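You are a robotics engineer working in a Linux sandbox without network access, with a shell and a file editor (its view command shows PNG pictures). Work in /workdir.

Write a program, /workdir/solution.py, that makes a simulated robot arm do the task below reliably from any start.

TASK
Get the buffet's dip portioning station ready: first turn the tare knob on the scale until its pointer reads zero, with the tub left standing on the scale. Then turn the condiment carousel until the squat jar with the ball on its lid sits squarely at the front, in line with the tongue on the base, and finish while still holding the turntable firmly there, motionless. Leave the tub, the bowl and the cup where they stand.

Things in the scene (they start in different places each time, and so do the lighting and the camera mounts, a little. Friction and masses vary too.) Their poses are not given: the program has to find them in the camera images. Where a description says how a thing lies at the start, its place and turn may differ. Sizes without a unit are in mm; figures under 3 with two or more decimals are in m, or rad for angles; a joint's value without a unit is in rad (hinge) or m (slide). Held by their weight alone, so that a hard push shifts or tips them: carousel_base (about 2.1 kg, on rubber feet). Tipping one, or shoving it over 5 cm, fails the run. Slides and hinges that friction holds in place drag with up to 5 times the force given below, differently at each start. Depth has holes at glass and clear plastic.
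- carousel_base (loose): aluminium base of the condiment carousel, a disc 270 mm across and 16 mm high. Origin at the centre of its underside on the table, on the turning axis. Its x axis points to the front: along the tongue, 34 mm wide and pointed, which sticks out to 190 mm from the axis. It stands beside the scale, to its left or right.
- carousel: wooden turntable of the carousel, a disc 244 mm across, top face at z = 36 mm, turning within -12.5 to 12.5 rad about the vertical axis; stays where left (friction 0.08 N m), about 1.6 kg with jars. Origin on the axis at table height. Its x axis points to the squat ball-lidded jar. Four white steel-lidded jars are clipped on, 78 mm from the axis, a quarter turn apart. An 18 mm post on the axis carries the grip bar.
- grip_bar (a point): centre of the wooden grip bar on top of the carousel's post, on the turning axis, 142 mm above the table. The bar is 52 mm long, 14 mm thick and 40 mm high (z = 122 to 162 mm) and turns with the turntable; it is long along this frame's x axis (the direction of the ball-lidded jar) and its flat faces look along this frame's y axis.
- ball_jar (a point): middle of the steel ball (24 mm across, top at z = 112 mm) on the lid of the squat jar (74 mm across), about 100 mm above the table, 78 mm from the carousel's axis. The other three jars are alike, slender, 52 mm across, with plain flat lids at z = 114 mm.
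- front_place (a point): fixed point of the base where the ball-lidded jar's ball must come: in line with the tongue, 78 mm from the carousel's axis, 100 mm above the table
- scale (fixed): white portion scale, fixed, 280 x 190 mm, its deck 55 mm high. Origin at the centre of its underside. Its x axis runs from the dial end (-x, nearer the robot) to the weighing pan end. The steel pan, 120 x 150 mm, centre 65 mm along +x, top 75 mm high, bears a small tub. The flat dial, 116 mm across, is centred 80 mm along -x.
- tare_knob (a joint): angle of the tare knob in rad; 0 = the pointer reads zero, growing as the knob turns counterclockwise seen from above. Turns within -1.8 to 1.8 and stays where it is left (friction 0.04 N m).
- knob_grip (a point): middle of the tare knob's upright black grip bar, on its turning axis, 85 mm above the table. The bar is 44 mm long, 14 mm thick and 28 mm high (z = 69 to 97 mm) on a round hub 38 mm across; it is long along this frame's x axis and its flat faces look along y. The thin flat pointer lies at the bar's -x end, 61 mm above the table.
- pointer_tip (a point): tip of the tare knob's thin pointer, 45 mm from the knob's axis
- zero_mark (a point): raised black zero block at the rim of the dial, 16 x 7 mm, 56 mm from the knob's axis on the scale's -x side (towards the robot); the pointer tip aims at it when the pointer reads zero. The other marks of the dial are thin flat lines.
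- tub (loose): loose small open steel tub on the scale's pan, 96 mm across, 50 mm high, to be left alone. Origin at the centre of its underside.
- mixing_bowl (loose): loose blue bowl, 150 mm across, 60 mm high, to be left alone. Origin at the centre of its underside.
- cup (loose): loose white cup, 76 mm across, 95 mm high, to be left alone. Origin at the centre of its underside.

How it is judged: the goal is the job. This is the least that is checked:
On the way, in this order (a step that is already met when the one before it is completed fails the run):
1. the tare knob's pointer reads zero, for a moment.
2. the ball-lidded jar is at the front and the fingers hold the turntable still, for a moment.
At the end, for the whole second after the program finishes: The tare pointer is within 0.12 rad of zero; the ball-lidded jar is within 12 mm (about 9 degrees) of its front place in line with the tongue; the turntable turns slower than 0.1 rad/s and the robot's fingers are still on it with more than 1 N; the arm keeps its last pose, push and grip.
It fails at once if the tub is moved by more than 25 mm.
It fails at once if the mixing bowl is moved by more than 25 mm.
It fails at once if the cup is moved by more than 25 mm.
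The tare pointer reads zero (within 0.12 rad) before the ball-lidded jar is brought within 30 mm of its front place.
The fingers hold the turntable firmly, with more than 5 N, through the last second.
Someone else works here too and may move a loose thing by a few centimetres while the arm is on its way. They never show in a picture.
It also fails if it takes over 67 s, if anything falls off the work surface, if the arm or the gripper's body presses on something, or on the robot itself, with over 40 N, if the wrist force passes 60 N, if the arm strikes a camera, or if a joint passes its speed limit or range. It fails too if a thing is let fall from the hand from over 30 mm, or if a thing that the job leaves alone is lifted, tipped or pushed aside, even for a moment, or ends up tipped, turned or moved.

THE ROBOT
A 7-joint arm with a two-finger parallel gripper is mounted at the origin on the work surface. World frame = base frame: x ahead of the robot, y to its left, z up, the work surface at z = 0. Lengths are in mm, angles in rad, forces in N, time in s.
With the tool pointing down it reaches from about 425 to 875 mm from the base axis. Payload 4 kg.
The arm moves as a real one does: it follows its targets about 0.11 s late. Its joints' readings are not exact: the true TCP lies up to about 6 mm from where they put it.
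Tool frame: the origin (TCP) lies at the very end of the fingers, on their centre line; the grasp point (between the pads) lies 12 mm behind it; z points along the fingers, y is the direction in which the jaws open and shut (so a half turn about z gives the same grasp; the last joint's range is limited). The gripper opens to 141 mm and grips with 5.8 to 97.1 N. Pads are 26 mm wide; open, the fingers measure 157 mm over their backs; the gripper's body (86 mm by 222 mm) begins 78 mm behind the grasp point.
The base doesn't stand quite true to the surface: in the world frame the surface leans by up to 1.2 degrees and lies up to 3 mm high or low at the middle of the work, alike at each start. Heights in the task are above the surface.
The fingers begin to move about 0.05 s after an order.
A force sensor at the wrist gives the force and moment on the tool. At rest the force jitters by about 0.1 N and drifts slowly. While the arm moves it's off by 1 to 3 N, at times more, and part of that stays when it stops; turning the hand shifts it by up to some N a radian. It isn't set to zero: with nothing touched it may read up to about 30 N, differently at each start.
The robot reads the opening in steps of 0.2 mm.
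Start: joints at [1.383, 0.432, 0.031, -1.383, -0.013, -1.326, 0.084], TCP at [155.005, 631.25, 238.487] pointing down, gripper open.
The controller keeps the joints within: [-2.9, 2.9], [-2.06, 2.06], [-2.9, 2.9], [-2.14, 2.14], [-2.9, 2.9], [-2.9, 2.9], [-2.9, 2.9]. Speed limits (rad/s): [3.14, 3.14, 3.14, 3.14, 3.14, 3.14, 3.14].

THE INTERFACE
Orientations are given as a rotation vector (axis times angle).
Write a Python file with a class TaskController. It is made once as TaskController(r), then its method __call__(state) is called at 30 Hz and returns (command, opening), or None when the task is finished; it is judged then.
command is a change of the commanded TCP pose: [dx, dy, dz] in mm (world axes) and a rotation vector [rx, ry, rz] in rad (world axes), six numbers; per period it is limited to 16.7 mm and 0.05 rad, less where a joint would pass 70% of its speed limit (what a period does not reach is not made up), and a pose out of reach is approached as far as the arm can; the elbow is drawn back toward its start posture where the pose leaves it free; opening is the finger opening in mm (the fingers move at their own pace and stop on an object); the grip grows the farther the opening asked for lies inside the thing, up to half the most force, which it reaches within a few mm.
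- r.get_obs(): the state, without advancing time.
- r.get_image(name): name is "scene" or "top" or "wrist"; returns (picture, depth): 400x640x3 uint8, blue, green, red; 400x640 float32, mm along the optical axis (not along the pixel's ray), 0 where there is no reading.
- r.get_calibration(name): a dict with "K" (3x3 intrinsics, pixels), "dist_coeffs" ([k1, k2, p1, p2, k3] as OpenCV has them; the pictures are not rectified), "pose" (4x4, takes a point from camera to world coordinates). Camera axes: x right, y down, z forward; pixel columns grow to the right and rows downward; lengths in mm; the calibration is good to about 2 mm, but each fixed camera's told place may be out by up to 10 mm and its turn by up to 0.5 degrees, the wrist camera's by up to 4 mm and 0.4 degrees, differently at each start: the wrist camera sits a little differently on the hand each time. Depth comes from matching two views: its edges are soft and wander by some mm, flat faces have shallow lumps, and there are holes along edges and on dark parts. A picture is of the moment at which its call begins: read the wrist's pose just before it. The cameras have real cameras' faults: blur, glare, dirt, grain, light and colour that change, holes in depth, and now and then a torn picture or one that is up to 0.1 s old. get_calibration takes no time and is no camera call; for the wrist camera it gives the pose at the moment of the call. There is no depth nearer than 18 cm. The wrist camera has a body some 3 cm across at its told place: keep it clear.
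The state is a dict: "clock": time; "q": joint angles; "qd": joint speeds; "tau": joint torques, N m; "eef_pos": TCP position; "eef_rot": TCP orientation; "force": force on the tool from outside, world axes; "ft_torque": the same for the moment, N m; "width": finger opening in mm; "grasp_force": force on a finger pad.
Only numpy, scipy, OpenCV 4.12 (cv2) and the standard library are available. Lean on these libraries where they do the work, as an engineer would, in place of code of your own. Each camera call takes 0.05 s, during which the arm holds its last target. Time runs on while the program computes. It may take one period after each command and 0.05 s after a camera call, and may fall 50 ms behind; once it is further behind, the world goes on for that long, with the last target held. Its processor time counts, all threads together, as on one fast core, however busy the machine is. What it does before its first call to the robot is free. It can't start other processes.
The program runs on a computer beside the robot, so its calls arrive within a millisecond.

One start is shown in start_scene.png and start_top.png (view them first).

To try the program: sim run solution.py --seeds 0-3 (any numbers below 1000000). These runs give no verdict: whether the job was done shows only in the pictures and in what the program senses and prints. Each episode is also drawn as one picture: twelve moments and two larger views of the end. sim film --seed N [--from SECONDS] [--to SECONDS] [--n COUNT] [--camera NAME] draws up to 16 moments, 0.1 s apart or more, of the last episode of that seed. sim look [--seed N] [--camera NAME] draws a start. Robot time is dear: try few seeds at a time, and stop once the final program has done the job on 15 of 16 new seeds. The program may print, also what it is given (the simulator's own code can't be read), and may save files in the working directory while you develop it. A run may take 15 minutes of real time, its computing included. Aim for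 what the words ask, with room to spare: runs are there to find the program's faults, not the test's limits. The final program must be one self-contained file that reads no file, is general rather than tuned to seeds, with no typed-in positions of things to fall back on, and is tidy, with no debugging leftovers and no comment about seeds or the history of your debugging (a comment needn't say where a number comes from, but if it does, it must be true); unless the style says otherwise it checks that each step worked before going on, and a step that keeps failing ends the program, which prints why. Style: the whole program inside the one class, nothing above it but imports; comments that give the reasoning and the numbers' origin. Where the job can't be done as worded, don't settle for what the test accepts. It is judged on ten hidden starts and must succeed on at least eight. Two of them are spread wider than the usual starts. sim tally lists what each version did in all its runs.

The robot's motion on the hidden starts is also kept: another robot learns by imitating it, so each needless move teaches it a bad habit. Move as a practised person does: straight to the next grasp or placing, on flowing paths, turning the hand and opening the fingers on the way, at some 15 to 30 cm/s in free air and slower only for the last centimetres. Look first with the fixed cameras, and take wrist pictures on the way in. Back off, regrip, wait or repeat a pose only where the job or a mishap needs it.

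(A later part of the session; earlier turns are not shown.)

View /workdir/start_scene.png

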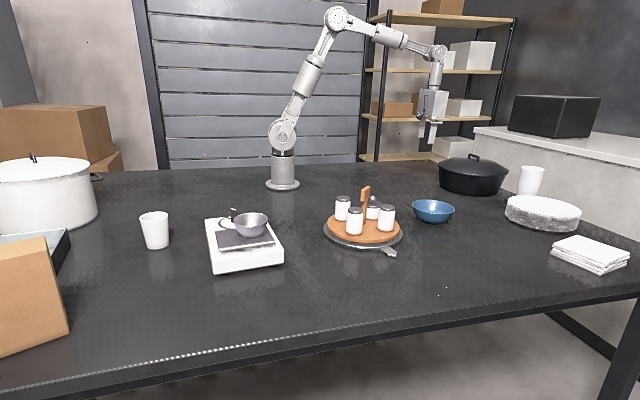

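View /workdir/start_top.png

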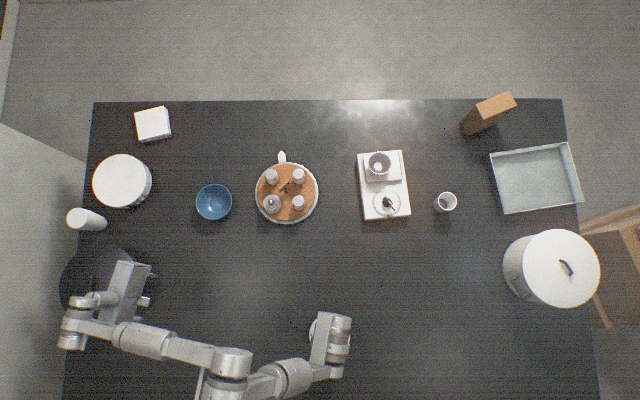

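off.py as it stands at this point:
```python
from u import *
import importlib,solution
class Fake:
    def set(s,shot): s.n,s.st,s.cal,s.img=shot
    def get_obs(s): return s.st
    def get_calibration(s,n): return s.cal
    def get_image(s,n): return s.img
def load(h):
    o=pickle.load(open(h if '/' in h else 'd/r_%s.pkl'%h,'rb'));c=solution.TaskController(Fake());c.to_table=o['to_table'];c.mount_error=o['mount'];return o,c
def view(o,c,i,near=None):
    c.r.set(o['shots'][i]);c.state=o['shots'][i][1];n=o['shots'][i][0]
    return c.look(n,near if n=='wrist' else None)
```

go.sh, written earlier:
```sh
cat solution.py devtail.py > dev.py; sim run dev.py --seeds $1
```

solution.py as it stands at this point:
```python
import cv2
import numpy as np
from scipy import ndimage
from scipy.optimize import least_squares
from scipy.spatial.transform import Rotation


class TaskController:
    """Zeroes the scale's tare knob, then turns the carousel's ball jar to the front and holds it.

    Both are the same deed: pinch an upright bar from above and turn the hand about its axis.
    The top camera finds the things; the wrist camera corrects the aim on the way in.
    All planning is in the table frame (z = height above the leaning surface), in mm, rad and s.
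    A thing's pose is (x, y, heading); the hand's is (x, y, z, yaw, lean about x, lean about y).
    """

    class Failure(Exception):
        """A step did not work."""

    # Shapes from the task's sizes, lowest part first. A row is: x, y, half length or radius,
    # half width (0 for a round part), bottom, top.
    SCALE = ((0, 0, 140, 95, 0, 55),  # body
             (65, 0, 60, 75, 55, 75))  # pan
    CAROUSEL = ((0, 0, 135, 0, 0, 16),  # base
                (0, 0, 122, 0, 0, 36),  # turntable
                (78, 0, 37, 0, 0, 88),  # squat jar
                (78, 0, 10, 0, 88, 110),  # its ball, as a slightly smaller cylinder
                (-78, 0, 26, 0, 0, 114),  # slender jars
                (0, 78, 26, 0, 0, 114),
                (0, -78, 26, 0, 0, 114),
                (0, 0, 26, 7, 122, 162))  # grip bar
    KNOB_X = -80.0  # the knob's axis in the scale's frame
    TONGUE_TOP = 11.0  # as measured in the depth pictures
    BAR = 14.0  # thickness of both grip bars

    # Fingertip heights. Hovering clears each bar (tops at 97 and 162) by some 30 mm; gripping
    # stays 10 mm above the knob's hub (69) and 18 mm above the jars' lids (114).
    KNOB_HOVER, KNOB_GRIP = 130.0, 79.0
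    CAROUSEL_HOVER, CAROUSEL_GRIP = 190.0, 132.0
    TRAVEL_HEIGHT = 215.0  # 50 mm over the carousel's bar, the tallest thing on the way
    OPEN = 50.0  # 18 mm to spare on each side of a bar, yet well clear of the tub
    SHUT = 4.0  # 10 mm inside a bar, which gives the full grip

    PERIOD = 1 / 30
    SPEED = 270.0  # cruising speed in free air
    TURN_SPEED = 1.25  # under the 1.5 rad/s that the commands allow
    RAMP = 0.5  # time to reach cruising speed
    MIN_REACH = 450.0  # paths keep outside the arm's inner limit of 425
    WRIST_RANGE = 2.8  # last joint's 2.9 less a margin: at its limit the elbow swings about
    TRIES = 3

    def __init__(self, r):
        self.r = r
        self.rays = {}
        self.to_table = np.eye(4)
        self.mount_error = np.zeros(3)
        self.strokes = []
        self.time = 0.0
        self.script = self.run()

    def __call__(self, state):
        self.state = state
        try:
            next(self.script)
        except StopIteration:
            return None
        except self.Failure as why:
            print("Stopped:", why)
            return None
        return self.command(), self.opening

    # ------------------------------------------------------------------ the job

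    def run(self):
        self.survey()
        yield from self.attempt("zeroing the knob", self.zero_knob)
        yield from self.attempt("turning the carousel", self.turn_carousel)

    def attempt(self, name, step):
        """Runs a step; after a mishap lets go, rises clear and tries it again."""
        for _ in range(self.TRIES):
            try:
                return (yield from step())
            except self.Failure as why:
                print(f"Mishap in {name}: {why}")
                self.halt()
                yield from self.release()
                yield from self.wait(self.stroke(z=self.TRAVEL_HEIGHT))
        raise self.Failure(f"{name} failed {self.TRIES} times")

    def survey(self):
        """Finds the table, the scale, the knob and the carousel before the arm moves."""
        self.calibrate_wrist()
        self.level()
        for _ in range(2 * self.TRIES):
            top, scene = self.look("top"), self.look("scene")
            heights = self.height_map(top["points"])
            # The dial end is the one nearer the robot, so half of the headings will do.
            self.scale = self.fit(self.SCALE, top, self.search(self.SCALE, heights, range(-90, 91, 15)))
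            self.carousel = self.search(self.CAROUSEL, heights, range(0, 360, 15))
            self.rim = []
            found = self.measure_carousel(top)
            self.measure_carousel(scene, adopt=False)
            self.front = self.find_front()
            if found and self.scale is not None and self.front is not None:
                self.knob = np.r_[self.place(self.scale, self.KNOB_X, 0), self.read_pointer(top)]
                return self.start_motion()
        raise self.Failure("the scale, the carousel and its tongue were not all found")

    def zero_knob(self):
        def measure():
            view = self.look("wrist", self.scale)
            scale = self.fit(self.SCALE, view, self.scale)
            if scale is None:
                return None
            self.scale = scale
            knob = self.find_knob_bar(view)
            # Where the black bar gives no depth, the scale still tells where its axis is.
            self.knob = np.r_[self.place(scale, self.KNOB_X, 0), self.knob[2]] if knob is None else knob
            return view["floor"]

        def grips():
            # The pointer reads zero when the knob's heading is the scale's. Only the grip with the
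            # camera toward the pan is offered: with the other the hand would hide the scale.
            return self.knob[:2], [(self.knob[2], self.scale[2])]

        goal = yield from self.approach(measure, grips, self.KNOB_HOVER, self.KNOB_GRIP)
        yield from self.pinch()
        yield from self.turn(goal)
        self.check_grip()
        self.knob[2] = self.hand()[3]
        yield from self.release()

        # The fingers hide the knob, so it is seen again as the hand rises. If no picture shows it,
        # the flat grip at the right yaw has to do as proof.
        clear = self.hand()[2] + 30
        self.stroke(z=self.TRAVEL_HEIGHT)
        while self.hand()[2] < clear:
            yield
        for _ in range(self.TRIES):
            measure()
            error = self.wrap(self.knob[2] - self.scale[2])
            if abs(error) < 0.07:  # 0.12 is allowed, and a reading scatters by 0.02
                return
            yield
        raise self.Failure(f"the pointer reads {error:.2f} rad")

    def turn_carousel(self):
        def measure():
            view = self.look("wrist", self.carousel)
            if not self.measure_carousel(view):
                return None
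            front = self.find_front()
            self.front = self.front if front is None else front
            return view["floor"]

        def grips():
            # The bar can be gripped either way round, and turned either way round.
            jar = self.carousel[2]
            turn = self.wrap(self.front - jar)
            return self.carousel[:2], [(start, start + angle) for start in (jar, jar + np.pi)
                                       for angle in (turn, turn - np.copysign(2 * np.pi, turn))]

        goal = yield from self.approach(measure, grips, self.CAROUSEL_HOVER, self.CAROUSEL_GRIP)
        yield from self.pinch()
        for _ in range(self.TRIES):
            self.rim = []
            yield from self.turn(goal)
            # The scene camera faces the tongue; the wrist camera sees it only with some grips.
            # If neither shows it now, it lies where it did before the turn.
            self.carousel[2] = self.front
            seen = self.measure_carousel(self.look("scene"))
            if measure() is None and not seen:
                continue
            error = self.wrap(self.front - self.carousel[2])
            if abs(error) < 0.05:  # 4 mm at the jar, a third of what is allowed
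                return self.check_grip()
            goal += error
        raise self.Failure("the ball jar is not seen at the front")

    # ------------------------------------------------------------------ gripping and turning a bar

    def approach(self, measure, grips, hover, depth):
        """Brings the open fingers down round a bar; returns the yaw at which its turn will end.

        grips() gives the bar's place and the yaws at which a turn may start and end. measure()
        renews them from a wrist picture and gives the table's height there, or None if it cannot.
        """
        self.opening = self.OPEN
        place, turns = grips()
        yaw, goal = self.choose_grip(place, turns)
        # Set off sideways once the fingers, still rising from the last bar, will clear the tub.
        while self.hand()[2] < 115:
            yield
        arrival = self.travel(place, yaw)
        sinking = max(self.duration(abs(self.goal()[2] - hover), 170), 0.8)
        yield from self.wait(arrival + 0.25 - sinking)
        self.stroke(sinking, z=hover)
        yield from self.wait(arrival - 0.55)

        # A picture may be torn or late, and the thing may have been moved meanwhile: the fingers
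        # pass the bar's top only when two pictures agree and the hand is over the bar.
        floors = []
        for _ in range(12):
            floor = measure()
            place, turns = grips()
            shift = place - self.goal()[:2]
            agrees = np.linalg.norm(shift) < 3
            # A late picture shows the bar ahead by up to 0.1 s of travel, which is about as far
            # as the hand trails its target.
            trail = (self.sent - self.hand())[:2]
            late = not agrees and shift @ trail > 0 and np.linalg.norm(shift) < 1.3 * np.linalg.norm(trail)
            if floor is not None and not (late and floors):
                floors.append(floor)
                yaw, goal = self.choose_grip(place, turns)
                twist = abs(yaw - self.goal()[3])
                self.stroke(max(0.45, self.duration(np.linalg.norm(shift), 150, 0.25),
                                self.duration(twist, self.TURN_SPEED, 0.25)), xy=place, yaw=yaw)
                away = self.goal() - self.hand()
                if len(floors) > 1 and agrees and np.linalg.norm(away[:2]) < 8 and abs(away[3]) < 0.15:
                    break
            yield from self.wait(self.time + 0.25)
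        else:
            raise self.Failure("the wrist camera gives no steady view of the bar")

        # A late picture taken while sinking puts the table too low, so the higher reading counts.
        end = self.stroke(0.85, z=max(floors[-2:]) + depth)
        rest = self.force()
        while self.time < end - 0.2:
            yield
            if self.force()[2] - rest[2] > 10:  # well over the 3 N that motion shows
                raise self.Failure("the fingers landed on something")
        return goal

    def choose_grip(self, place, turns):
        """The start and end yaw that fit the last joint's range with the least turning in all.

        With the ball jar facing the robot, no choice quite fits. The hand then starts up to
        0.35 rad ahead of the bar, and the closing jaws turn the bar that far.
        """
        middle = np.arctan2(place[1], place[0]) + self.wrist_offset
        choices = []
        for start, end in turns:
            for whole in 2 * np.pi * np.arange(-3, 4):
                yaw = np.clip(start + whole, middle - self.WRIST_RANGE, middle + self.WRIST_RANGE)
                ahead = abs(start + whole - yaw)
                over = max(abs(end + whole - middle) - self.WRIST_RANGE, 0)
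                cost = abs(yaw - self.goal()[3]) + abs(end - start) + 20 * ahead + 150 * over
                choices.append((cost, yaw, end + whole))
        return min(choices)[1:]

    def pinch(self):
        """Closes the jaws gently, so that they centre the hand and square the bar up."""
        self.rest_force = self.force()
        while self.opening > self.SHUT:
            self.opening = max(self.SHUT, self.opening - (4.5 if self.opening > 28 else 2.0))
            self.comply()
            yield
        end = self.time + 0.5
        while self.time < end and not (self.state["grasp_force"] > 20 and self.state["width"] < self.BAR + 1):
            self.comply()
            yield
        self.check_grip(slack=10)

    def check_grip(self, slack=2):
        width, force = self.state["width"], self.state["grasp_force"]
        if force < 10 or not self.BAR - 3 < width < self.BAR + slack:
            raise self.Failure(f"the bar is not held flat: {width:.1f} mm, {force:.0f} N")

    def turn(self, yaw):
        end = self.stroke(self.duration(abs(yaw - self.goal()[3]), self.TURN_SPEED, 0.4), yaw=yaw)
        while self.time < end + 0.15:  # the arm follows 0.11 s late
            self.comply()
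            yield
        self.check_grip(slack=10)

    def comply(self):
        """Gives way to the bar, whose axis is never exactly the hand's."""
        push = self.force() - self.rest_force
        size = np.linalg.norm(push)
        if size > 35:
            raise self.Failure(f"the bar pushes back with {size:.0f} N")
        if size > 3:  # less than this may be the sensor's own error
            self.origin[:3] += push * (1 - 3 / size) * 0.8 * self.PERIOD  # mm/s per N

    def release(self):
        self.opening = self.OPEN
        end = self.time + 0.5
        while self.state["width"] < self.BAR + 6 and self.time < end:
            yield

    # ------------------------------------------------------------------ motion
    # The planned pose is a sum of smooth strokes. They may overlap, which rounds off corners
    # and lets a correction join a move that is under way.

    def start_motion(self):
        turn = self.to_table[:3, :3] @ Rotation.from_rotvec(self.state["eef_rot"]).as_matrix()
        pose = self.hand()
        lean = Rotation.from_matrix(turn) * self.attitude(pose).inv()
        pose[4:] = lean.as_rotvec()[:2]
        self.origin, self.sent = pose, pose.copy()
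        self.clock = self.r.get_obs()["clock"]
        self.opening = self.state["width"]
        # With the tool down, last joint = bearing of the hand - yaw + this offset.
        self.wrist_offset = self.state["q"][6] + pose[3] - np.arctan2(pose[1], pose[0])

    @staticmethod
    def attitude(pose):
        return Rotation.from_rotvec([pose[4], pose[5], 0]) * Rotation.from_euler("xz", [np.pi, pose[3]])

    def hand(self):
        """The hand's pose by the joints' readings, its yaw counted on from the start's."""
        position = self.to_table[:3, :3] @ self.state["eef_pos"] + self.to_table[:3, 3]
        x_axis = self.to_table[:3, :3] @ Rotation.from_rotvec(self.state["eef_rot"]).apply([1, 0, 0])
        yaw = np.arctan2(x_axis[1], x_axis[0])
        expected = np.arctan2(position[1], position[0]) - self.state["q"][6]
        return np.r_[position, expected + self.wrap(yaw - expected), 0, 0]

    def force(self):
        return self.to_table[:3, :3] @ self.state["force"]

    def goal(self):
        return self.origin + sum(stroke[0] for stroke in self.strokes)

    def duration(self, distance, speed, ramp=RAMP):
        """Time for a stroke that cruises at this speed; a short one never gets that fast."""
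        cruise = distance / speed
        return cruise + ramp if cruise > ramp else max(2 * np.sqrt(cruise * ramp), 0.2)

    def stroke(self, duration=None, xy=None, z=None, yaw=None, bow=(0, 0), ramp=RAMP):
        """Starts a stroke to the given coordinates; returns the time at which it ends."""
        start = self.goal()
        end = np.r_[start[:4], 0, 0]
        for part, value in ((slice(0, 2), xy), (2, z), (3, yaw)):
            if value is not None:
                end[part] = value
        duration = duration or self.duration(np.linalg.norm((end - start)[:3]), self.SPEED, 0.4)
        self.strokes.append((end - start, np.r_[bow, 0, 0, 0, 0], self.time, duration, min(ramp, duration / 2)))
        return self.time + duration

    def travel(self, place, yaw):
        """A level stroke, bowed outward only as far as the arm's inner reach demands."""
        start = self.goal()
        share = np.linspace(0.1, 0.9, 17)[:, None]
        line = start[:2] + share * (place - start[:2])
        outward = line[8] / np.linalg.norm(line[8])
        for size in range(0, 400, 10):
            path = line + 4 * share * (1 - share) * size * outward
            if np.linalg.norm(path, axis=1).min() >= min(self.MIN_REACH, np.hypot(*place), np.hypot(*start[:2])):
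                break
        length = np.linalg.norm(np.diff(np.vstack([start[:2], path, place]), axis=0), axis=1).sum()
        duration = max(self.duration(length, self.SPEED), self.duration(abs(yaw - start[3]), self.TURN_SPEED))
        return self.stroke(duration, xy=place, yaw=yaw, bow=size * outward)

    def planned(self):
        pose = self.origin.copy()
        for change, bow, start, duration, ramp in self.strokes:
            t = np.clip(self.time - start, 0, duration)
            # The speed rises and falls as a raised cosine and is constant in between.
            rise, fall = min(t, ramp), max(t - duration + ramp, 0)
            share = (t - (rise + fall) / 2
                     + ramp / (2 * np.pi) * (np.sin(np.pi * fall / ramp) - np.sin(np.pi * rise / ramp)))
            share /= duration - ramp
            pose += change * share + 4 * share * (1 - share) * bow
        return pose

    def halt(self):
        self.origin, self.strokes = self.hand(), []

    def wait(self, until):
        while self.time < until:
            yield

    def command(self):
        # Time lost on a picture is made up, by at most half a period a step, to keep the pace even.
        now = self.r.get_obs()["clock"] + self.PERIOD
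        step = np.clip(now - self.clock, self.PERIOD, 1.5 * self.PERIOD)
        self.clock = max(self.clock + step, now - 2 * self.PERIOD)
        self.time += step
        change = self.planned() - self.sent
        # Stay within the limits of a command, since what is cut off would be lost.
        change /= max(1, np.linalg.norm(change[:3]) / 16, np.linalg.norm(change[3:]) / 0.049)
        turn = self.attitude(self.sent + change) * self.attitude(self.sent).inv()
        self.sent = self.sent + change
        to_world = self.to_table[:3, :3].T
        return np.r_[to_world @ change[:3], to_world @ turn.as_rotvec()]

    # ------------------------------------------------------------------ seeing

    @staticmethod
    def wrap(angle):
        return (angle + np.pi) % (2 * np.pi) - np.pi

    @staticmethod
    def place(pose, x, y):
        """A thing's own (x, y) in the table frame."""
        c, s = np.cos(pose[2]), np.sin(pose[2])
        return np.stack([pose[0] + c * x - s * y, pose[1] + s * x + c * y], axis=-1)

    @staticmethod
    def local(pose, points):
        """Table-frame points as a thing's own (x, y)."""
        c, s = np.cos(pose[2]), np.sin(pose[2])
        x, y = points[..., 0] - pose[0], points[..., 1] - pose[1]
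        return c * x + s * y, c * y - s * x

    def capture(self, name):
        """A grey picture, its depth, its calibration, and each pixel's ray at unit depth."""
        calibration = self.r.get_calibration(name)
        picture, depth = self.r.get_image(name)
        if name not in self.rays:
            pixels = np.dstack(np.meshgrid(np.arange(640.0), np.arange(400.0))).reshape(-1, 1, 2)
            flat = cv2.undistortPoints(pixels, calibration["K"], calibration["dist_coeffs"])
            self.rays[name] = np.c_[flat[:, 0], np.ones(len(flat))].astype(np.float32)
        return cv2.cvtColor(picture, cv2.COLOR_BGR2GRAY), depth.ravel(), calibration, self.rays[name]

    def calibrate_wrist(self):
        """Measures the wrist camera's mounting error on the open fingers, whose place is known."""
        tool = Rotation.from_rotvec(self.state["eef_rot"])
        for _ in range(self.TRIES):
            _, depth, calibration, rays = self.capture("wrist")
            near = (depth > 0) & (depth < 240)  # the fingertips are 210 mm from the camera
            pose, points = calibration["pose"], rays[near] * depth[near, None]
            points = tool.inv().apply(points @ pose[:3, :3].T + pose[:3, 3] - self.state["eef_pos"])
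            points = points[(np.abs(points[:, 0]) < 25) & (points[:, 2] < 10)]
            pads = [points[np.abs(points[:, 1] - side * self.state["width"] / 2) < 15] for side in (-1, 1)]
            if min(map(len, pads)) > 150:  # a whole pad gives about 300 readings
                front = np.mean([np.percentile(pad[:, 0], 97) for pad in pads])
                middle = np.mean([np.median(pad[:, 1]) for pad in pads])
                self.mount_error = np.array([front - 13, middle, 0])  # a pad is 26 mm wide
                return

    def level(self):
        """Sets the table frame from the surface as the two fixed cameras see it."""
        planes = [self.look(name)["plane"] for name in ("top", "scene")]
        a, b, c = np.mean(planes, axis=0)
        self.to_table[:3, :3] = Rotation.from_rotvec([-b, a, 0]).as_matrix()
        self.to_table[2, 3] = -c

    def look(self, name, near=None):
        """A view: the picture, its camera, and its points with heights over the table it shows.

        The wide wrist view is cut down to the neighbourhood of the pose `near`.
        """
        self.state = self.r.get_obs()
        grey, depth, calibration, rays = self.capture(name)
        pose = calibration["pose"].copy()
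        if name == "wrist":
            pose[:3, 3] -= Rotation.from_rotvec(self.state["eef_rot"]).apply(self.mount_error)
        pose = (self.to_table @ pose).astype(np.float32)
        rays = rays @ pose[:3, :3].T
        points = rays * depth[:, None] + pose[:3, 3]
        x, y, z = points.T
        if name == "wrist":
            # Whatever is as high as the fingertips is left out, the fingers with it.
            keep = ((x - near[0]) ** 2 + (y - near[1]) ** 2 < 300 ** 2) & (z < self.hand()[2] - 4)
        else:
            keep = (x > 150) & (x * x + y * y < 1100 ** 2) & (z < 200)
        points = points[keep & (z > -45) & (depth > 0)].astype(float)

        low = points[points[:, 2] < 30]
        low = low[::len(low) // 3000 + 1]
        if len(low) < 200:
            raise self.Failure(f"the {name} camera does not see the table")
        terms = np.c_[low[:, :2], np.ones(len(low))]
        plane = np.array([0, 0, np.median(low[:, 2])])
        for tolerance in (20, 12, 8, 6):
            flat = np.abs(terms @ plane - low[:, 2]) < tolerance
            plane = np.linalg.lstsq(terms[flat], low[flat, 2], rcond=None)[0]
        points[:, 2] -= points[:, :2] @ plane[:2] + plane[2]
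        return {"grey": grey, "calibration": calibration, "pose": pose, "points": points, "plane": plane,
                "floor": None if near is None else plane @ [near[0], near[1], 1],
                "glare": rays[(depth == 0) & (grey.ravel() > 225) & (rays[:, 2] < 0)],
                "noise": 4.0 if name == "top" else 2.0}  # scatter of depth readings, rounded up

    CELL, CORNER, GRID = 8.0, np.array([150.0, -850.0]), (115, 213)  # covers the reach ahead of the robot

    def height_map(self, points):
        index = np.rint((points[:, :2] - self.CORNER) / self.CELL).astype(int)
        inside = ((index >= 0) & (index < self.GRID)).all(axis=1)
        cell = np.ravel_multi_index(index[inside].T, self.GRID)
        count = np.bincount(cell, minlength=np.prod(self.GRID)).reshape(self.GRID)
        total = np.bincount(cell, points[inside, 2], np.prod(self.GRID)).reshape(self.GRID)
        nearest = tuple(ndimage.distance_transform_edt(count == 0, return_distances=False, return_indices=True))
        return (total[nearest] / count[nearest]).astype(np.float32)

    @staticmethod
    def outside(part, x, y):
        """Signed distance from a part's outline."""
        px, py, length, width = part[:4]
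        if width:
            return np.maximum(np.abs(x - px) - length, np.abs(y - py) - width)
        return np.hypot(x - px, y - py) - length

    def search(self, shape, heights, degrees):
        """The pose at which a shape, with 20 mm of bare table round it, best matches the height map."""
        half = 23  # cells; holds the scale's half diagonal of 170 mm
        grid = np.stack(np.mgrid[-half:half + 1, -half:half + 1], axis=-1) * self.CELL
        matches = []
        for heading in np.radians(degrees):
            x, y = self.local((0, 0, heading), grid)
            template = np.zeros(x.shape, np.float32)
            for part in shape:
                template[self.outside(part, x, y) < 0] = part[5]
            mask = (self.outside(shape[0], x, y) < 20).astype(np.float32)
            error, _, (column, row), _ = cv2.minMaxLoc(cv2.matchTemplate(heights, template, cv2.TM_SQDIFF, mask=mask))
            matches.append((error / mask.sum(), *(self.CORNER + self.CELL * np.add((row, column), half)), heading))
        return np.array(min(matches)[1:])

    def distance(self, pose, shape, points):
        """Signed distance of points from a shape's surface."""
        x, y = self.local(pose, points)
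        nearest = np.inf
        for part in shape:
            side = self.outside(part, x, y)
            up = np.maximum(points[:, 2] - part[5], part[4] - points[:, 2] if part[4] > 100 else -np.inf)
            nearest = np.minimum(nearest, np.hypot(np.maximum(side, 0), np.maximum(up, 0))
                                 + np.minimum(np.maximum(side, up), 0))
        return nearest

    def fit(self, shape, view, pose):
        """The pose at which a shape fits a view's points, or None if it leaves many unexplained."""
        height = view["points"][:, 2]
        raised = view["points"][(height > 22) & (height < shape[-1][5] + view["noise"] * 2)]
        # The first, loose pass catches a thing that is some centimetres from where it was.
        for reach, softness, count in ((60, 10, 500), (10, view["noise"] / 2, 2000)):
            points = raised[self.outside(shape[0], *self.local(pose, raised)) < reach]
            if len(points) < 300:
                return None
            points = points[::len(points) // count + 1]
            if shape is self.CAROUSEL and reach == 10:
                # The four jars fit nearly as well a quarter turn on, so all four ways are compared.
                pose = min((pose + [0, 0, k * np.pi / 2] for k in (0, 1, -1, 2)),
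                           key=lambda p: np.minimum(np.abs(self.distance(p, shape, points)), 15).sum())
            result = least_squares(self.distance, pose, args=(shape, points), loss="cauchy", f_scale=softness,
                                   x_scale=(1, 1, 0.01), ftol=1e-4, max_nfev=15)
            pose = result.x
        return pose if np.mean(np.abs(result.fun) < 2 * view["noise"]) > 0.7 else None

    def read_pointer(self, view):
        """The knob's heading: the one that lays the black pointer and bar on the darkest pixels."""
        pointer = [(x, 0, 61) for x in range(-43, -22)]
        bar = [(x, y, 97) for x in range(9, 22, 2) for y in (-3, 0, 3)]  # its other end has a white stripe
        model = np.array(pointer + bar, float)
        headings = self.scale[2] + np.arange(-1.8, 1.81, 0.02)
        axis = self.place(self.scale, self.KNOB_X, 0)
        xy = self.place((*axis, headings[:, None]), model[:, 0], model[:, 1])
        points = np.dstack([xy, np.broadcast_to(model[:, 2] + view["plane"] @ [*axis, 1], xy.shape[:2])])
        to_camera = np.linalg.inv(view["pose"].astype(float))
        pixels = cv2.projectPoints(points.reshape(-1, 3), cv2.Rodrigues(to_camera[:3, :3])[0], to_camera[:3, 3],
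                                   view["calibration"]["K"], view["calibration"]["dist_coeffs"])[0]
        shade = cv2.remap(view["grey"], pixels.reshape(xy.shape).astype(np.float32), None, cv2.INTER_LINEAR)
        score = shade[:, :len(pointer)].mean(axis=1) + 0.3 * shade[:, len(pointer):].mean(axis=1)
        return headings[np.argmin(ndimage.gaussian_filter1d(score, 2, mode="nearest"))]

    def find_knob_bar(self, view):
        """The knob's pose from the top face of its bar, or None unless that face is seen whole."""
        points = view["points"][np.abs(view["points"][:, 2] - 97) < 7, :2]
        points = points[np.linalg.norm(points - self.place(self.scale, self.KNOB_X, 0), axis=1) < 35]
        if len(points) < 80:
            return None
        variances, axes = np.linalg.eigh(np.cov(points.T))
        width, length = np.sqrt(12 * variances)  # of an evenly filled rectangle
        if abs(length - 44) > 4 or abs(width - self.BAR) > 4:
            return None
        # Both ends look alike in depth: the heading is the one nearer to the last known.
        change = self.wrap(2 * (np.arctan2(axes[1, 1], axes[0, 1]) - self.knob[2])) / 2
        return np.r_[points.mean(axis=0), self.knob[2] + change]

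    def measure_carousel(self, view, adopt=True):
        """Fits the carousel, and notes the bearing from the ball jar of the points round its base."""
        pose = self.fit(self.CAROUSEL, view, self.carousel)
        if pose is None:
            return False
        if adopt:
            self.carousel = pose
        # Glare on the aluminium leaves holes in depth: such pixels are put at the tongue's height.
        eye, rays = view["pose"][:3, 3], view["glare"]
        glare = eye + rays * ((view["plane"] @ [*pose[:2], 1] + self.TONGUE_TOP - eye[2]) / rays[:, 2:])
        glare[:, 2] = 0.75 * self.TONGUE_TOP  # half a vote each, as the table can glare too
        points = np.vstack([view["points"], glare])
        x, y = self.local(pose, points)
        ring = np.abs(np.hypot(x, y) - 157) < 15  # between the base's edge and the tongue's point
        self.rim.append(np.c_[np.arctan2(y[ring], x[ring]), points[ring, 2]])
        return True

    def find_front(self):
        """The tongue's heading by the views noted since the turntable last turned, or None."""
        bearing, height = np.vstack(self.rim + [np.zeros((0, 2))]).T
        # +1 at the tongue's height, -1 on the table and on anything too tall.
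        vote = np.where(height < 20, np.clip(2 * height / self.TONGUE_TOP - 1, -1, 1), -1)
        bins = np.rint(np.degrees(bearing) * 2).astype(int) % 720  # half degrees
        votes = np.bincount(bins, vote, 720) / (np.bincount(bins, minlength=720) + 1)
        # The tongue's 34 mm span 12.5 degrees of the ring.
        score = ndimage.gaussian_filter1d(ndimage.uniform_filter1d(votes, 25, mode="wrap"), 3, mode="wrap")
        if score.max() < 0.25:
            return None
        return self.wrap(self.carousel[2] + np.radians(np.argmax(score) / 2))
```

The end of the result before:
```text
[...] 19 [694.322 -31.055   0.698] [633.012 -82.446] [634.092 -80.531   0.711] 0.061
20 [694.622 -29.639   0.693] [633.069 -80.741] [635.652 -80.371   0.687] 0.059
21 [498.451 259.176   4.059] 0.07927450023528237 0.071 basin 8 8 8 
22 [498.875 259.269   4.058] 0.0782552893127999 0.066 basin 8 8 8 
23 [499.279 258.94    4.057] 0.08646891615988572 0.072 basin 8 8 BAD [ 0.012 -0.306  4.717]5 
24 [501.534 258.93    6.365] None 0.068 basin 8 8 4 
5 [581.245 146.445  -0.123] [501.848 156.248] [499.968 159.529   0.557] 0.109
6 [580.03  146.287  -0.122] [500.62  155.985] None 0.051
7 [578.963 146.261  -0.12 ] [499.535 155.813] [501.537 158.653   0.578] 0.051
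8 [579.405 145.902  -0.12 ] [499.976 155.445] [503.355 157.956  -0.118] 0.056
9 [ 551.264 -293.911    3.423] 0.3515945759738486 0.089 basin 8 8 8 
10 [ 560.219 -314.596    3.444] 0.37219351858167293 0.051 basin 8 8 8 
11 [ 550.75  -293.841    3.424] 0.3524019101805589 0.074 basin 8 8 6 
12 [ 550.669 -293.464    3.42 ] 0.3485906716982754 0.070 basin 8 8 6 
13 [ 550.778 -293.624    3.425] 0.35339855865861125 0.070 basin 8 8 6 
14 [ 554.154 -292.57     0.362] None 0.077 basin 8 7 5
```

```bash
cd /workdir; cat > v.py <<'E'
from off import *
from scipy.optimize import least_squares
import cProfile,pstats
for h in('41e518','612842'):
  o,c=load(h);c.knob=np.zeros(3)
  Vs=[(view(o,c,i,p),p) for i,sc,no,p,g in o['views'] if sc and o['shots'][i][0]=='wrist']
  for sh in(0,1.5,3):
   for edge in (0,1):
    S=[(x,y,a-sh,b-sh,z0,z1) for x,y,a,b,z0,z1 in c.SCALE];R=[]
    for v,p in Vs:
      for d in(.02,-.02):
        P=v['points'];P=P[(P[:,2]>22)&(P[:,2]<79)];x,y=c.local(p,P);O=np.array([c.outside(q,x,y) for q in S])
        P=P[(O[0]<10)&((abs(O).min(0)<10)|(edge==0))];P=P[::len(P)//2000+1]
        r=least_squares(c.distance,p+[2,2,d],args=(S,P),loss='cauchy',f_scale=1+edge,x_scale=(1,1,.01),ftol=1e-4,max_nfev=15)
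        R.append([*c.place(r.x,-80,0),r.x[2],np.mean(abs(r.fun)<4),r.nfev])
    R=np.array(R);print(h,sh,edge,R.mean(0),R.std(0),R[:,3].min())
i,_,_,p,_=o['views'][-3]
pr=cProfile.Profile();pr.enable()
for _ in range(10):
    c.carousel=p;c.rim=[];c.measure_carousel(view(o,c,i,p));c.find_front()
pr.disable();pstats.Stats(pr).sort_stats('cumtime').print_stats(10)
E
OMP_NUM_THREADS=1 python3 v.py
```

```text
41e518 0 0 [632.963 -81.276   0.699   0.963   6.906] [1.347 1.453 0.007 0.007 2.021] 0.9504008016032064
41e518 0 1 [632.894 -81.343   0.702   0.994   8.656] [1.018 1.235 0.004 0.003 2.813] 0.9877977919814062
41e518 1.5 0 [632.465 -82.608   0.703   0.962   6.844] [0.68  0.833 0.005 0.008 1.839] 0.9493987975951904
41e518 1.5 1 [632.558 -82.572   0.703   0.991   7.312] [0.607 0.514 0.005 0.003 1.59 ] 0.9834619625137817
41e518 3 0 [632.335 -83.227   0.704   0.958   6.875] [0.682 0.664 0.004 0.009 1.576] 0.9458917835671342
41e518 3 1 [632.33  -83.148   0.704   0.985   6.25 ] [0.615 0.53  0.002 0.006 0.901] 0.9698731501057083
612842 0 0 [500.808 157.4    -0.125   0.954   6.625] [0.648 2.156 0.005 0.009 2.395] 0.9417064122946476
612842 0 1 [500.693 156.85   -0.122   0.99    7.375] [0.546 1.475 0.003 0.003 2.288] 0.9867812293456708
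612842 1.5 0 [499.265 157.486  -0.12    0.953   6.5  ] [0.77  0.324 0.004 0.008 1.5  ] 0.9454160042395336
612842 1.5 1 [499.533 157.662  -0.121   0.987   6.5  ] [0.447 0.521 0.002 0.005 1.871] 0.980466288594833
612842 3 0 [498.707 158.315  -0.121   0.948   6.875] [0.247 0.827 0.003 0.009 0.599] 0.9387407827566647
612842 3 1 [498.895 158.291  -0.122   0.976   5.625] [0.144 0.572 0.001 0.006 0.484] 0.9703315881326352
         29721 function calls (29661 primitive calls) in 0.417 seconds

   Ordered by: cumulative time
   List reduced from 234 to 10 due to restriction <10>

   ncalls  tottime  percall  cumtime  percall filename:lineno(function)
       10    0.015    0.001    0.278    0.028 /workdir/solution.py:570(measure_carousel)
       10    0.011    0.001    0.255    0.026 /workdir/solution.py:521(fit)
      280    0.094    0.000    0.168    0.001 /workdir/solution.py:510(distance)
       10    0.000    0.000    0.134    0.013 /workdir/off.py:10(view)
```

```bash
cd /workdir; cat > e2.py <<'E'
exec(open('ed.py').read())
sub('''    # half width (0 for a round part), bottom, top.
    SCALE = ((0, 0, 140, 95, 0, 55),  # body
             (65, 0, 60, 75, 55, 75))  # pan
''','''    # half width (0 for a round part), bottom, top. The scale is drawn 2 mm small all round:
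    # holes nibble at its edges in depth, and a full-size outline would fit with some play.
    SCALE = ((0, 0, 138, 93, 0, 55),  # body
             (65, 0, 58, 73, 0, 75))  # pan
''')
func('fit','''
    def fit(self, shape, view, pose):
        """The pose at which a shape fits a view's points, or None if it leaves many unexplained."""
        def solve(points, count, softness):
            return least_squares(self.distance, pose, args=(shape, points[::len(points) // count + 1]),
                                 loss="cauchy", f_scale=softness, x_scale=(1, 1, 0.01), ftol=1e-4, max_nfev=15)

        height = view["points"][:, 2]
        points = view["points"][(height > 22) & (height < shape[-1][5] + view["noise"] * 2)]
        points = points[self.outside(shape[0], *self.local(pose, points)) < 60]
        if len(points) < 300:
            return None
        # A loose pass first, which catches a thing that is some centimetres from where it was.
        pose = solve(points, 500, 10).x
        # The fine pass takes the points near the outlines: flat tops say nothing about the place.
        x, y = self.local(pose, points)
        outlines = np.array([self.outside(part, x, y) for part in shape])
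        inside = outlines[0] < 10
        if shape is self.CAROUSEL:
            # The four jars fit nearly as well a quarter turn on, so all four ways are compared.
            sample = points[inside][::inside.sum() // 2000 + 1]
            pose = min((pose + [0, 0, k * np.pi / 2] for k in (0, 1, -1, 2)),
                       key=lambda p: np.minimum(np.abs(self.distance(p, shape, sample)), 15).sum())
        edges = points[inside & (np.abs(outlines).min(axis=0) < 12)]
        if len(edges) < 150:
            return None
        result = solve(edges, 2000, view["noise"])
        return result.x if np.mean(np.abs(result.fun) < 2 * view["noise"]) > 0.7 else None
''')
sub('[:, 2] - 97) < 7, :2]','[:, 2] - 97) < 3.5, :2]')
open('solution.py','w').write(s.rstrip()+'\n')
E
python3 e2.py; sh go.sh 0,2,3,10 || sh go.sh 2-4
```

```text
seed 0: ran (13.93 s, 0.05 s of it while the program computed)
  peaks (forces smoothed over 0.04 s; joint_speed as a share of its limit): {'wrist_N': 16.15, 'joint_speed': 0.41}
  printed:
    0.25 fit S top [700.403 -35.691   0.684] None [157.2  636.15 222.63   1.33]
    0.25 fit C top [511.003 257.655   4.04 ] None [157.2  636.15 222.63   1.33]
    0.30 fit C scene [500.567 257.996   4.043] None [157.2  636.15 222.63   1.33]
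    0.30   front 0.061
    0.30   pointer 1.24
    3.52 fit S wrist [693.044 -29.407   0.7  ] -5.1 [577.56   2.04 224.21   1.26]
    3.52   bar None axis [631.846 -80.932]
    3.77 fit S wrist [693.948 -30.094   0.706] -4.9 [611.8  -48.46 203.08   1.25]
    3.77   bar None axis [633.055 -81.979]
    4.02 fit S wrist [694.223 -30.478   0.711] -4.8 [631.5  -79.65 163.62   1.24]
    4.02   bar [634.59  -79.154   1.286] axis [633.623 -82.705]
    4.27 fit S wrist [694.379 -30.516   0.703] -4.7 [633.93 -83.13 135.34   1.25]
    4.27   bar [634.475 -79.184   1.267] axis [633.364 -82.258]
    4.87 pinch [634.028 -79.942  86.914   1.268] goal [634.475 -79.184  74.255   1.267]
    5.43 pinched [634.887 -80.678  72.98    1.265] 13.846 48 [0.32  0.541 3.867]
    6.47 turned to 0.703 [635.126 -80.781  72.929   0.707] w 13.846 maxF 16.9 gave [ 1.85  -0.546 -2.14 ] [ 1.561 -0.403  0.495]
    7.08 fit S wrist [695.044 -30.765   0.703] -4.5 [634.23 -80.62 104.59   0.7 ]
    7.08   bar [635.175 -80.32    0.707] axis [634.004 -82.477]
    8.43 fit C wrist [498.954 260.012   4.059] -5.6 [546.3  163.3  216.19   0.85]
    8.43   front 0.08
    8.68 fit C wrist [499.357 260.011   4.058] -5.7 [523.43 212.21 215.39   0.88]
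    8.68   front 0.079
    8.93 fit C wrist [499.859 259.684   4.058] -5.9 [501.22 253.45 204.38   0.92]
    8.93   front 0.079
    9.57 pinch [499.753 258.289 137.358   0.917] goal [499.859 259.684 126.301   0.916]
    10.13 pinched [499.49  258.587 126.459   0.914] 13.846 49 [0.158 0.385 1.628]
    12.53 turned to 3.220 [502.683 260.185 126.665   3.222] w 13.846 maxF 10.3 gave [1.387 0.94  1.816] [ 5.313  3.02  -3.185]
    12.58 fit C scene [499.572 256.087   0.062] None [502.68 260.19 126.66   3.22]
    12.63 fit C wrist [500.956 259.299   0.084] -5.7 [502.26 260.01 126.67   3.22]
    12.63   front 0.084
    12.63 END 41e518 w 13.8 grip 49 mount [-3.322  1.172  0.   ] maxq7 2.59
seed 2: ran (14.07 s)
  peaks (forces smoothed over 0.04 s; joint_speed as a share of its limit): {'wrist_N': 17.75, 'joint_speed': 0.63}; upsets: ['carousel_base was moved 19 mm at 9.3 s']
  printed:
    0.25 fit S top [ 624.441 -203.237   -0.399] None [158.46 636.34 230.55   1.33]
    0.25 fit C top [581.858 164.34    4.672] None [158.46 636.34 230.55   1.33]
    0.25 fit C scene [566.676 167.471   4.653] None [158.46 636.34 230.55   1.33]
    0.25   front -0.372
    0.25   pointer 0.50
    3.60 fit S wrist [ 614.185 -199.229   -0.378] 0.6 [516.56 -66.09 228.52   0.61]
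    3.60   bar [ 541.24  -169.271    0.497] axis [ 539.822 -169.732]
    3.85 fit S wrist [ 613.859 -199.894   -0.374] 0.3 [ 534.56 -127.47  203.8     0.55]
    3.85   bar None axis [ 539.39  -170.663]
    4.10 fit S wrist [ 613.844 -199.801   -0.378] 0.1 [ 541.04 -165.08  164.83    0.5 ]
    4.10   bar [ 542.539 -169.243    0.525] axis [ 539.481 -170.303]
    4.35 fit S wrist [ 613.577 -199.724   -0.375] 0.1 [ 539.55 -172.48  135.87    0.5 ]
    4.35   bar [ 542.071 -169.323    0.505] axis [ 539.132 -170.433]
    4.95 pinch [ 541.744 -170.127   90.764    0.506] goal [ 542.071 -169.323   79.148    0.505]
    5.52 pinched [ 541.147 -170.316   77.123    0.507] 13.846 49 [ 0.215 -0.315 -2.105]
    6.78 turned to -0.375 [ 541.119 -170.575   76.847   -0.373] w 13.846 maxF 19.1 gave [ 0.733 -0.58  -3.207] [-0.702  1.401 10.58 ]
    7.40 fit S wrist [ 614.019 -199.588   -0.376] -0.0 [ 538.85 -169.94  109.21   -0.37]
    7.40   bar [ 542.111 -171.153   -0.385] axis [ 539.594 -170.247]
    8.65 fit C wrist [568.673 167.298   4.656] -1.4 [567.65  54.79 217.52  -1.23]
    8.65   front -0.388
    8.90 fit C wrist [567.763 167.429   4.663] -1.0 [573.65 110.07 217.19  -1.47]
    8.90   front -0.381
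    9.15 fit C wrist [568.436 167.63    4.665] -1.2 [569.69 157.89 207.72  -1.62]
    9.15   front -0.387
    9.40 fit C wrist [585.234 158.675   4.665] -1.1 [568.3  164.71 194.05  -1.62]
    9.40   front -0.388
    9.65 fit C wrist [585.273 158.698   4.662] -1.2 [568.54 165.82 188.88  -1.62]
    9.65   front -0.39
    9.90 fit C wrist [585.163 158.64    4.667] -1.2 [584.97 155.77 189.4   -1.62]
    9.90   front -0.386
    10.53 pinch [584.681 158.185 141.161  -1.615] goal [585.163 158.64  130.835  -1.616]
    11.10 pinched [586.268 157.488 129.756  -1.616] 13.846 49 [ 0.108 -0.492  4.819]
    12.67 turned to -0.386 [586.824 157.545 130.071  -0.384] w 13.846 maxF 7.6 gave [ 1.681  0.149 -0.489] [ 6.053  0.362 -3.289]
    12.72 fit C scene [583.086 158.171  -0.401] None [586.82 157.55 130.07  -0.38]
    12.77 fit C wrist [585.486 157.575  -0.391] -1.0 [586.82 157.54 130.08  -0.38]
    12.77   front -0.391
    12.77 END b2e4ac w 13.8 grip 49 mount [-3.887  0.761  0.   ] maxq7 1.89
seed 3: ran (13.45 s, 0.05 s of it while the program computed)
  peaks (forces smoothed over 0.04 s; joint_speed as a share of its limit): {'wrist_N': 20.92, 'joint_speed': 0.52}; upsets: ['carousel_base was moved 25 mm at 7.4 s']
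  printed:
    0.25 fit S top [597.527 226.366  -0.409] None [157.94 634.27 238.47   1.33]
    0.25 fit C top [ 576.277 -159.439    2.108] None [157.94 634.27 238.47   1.33]
    0.30 fit C scene [ 573.597 -150.265    2.106] None [157.94 634.27 238.47   1.33]
    0.30   front -0.047
    0.30   pointer 0.87
    2.25 fit S wrist [593.355 238.841  -0.391] 6.0 [448.57 330.94 233.04   0.97]
    2.25   bar [520.012 270.979   0.888] axis [519.393 269.331]
    2.53 fit S wrist [593.324 238.711  -0.391] 6.1 [499.29 286.87 197.21   0.91]
    2.53   bar [520.826 270.283   0.921] axis [519.348 269.167]
    2.78 fit S wrist [592.94  238.91   -0.389] 6.0 [516.93 275.55 155.84   0.9 ]
    2.78   bar [521.071 271.221   0.839] axis [518.93  269.282]
    3.38 pinch [519.51  272.665  95.52    0.845] goal [521.071 271.221  85.119   0.839]
    3.95 pinched [521.016 269.695  84.16    0.843] 14.007 48 [ 0.482 -0.002  5.664]
    5.48 turned to -0.389 [520.929 269.027  83.893  -0.389] w 14.007 maxF 13.3 gave [ 0.799  0.391 -0.856] [ 0.494 -0.274  8.474]
    6.10 fit S wrist [592.793 239.499  -0.393] 5.7 [518.69 268.1  118.18  -0.39]
    6.10   bar [522.623 268.427  -0.36 ] axis [518.888 270.127]
    8.05 fit C wrist [ 561.876 -126.603    2.108] 4.9 [562.93 -72.4  217.57   1.61]
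    8.05   front -0.047
    8.33 fit C wrist [ 562.36  -126.652    2.11 ] 4.8 [ 567.4  -120.9   216.1     1.93]
    8.33   front -0.046
    8.58 fit C wrist [ 562.564 -126.495    2.113] 4.8 [ 560.64 -128.56  204.21    2.09]
    8.58   front -0.043
    9.18 pinch [ 562.164 -127.293  149.08     2.114] goal [ 562.564 -126.495  136.833    2.113]
    9.75 pinched [ 563.606 -127.117  137.06     2.111] 13.846 49 [0.158 1.045 1.532]
    12.05 turned to -0.043 [ 560.885 -125.435  136.647   -0.041] w 13.846 maxF 13.2 gave [0.34  0.748 2.018] [-3.159  3.248  6.632]
    12.10 fit C scene [ 560.461 -129.169   -0.047] None [ 560.89 -125.43  136.65   -0.04]
    12.15 fit C wrist [ 561.525 -124.598   -0.042] 4.2 [ 560.89 -125.44  136.68   -0.04]
    12.15   front -0.042
    12.15 END c32ece w 13.8 grip 49 mount [-0.876  0.195  0.   ] maxq7 2.27
seed 10: ran (14.85 s, 0.05 s of it while the program computed)
  peaks (forces smoothed over 0.04 s; joint_speed as a share of its limit): {'wrist_N': 17.52, 'joint_speed': 0.4}
  printed:
    0.25 fit S top [ 620.749 -269.357    0.354] None [158.59 636.43 237.79   1.33]
    0.25 fit C top [627.38  140.372   1.943] None [158.59 636.43 237.79   1.33]
    0.30 fit C scene [625.031 146.908   1.956] None [158.59 636.43 237.79   1.33]
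    0.30   front -0.256
    0.30   pointer 1.45
    4.08 fit S wrist [ 619.589 -264.44     0.363] 5.3 [ 523.59 -190.74  234.09    1.45]
    4.08   bar None axis [ 544.809 -292.865]
    4.33 fit S wrist [ 620.062 -264.689    0.364] 5.5 [ 537.37 -252.69  202.58    1.46]
    4.33   bar None axis [ 545.31  -293.184]
    4.58 fit S wrist [ 620.207 -265.472    0.364] 5.6 [ 544.6  -291.49  162.23    1.45]
    4.58   bar [ 546.69  -291.494    1.53 ] axis [ 545.458 -293.978]
    5.18 pinch [ 546.842 -291.313   95.22     1.534] goal [ 546.69  -291.494   84.582    1.53 ]
    5.75 pinched [ 547.223 -293.19    82.707    1.535] 13.846 49 [ 2.209 -1.395 -0.62 ]
    7.25 turned to 0.364 [ 547.813 -293.571   82.376    0.367] w 13.846 maxF 19.0 gave [ 2.006 -1.404 -2.684] [1.176 1.081 9.779]
    7.87 fit S wrist [ 620.941 -265.92     0.369] 5.8 [ 545.15 -292.42  115.44    0.36]
    7.87   bar [ 548.097 -293.132    0.366] axis [ 546.335 -294.799]
    9.45 fit C wrist [623.919 141.636   1.975] 4.1 [605.67  35.35 217.43   1.56]
    9.45   front -0.225
    9.70 fit C wrist [624.368 140.712   1.975] 4.2 [617.85  86.6  216.96   1.78]
    9.70   front -0.224
    9.95 fit C wrist [624.963 140.616   1.972] 4.3 [621.73 136.81 205.86   1.96]
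    9.95   front -0.228
    10.55 pinch [624.574 139.346 148.694   1.973] goal [624.963 140.616 136.335   1.972]
    11.12 pinched [625.823 140.045 136.152   1.969] 13.846 49 [4.687 1.587 0.791]
    13.45 turned to -0.228 [622.647 142.521 135.628  -0.224] w 13.846 maxF 11.2 gave [-0.108  1.195  1.139] [-2.401  4.527  6.379]
    13.50 fit C scene [624.703 146.648  -0.233] None [622.65 142.52 135.63  -0.22]
    13.55 fit C wrist [623.733 142.411  -0.222] 4.0 [622.67 142.53 135.66  -0.22]
    13.55   front -0.222
    13.55 END a1bc13 w 13.8 grip 49 mount [-3.558 -2.586  0.   ] maxq7 2.08
seed 0 drawn, picture: /workdir/pics/film_19_0.png
seed 2 drawn, picture: /workdir/pics/film_19_2.png
seed 3 drawn, picture: /workdir/pics/film_19_3.png
seed 10 drawn, picture: /workdir/pics/film_19_10.png
4 run
```

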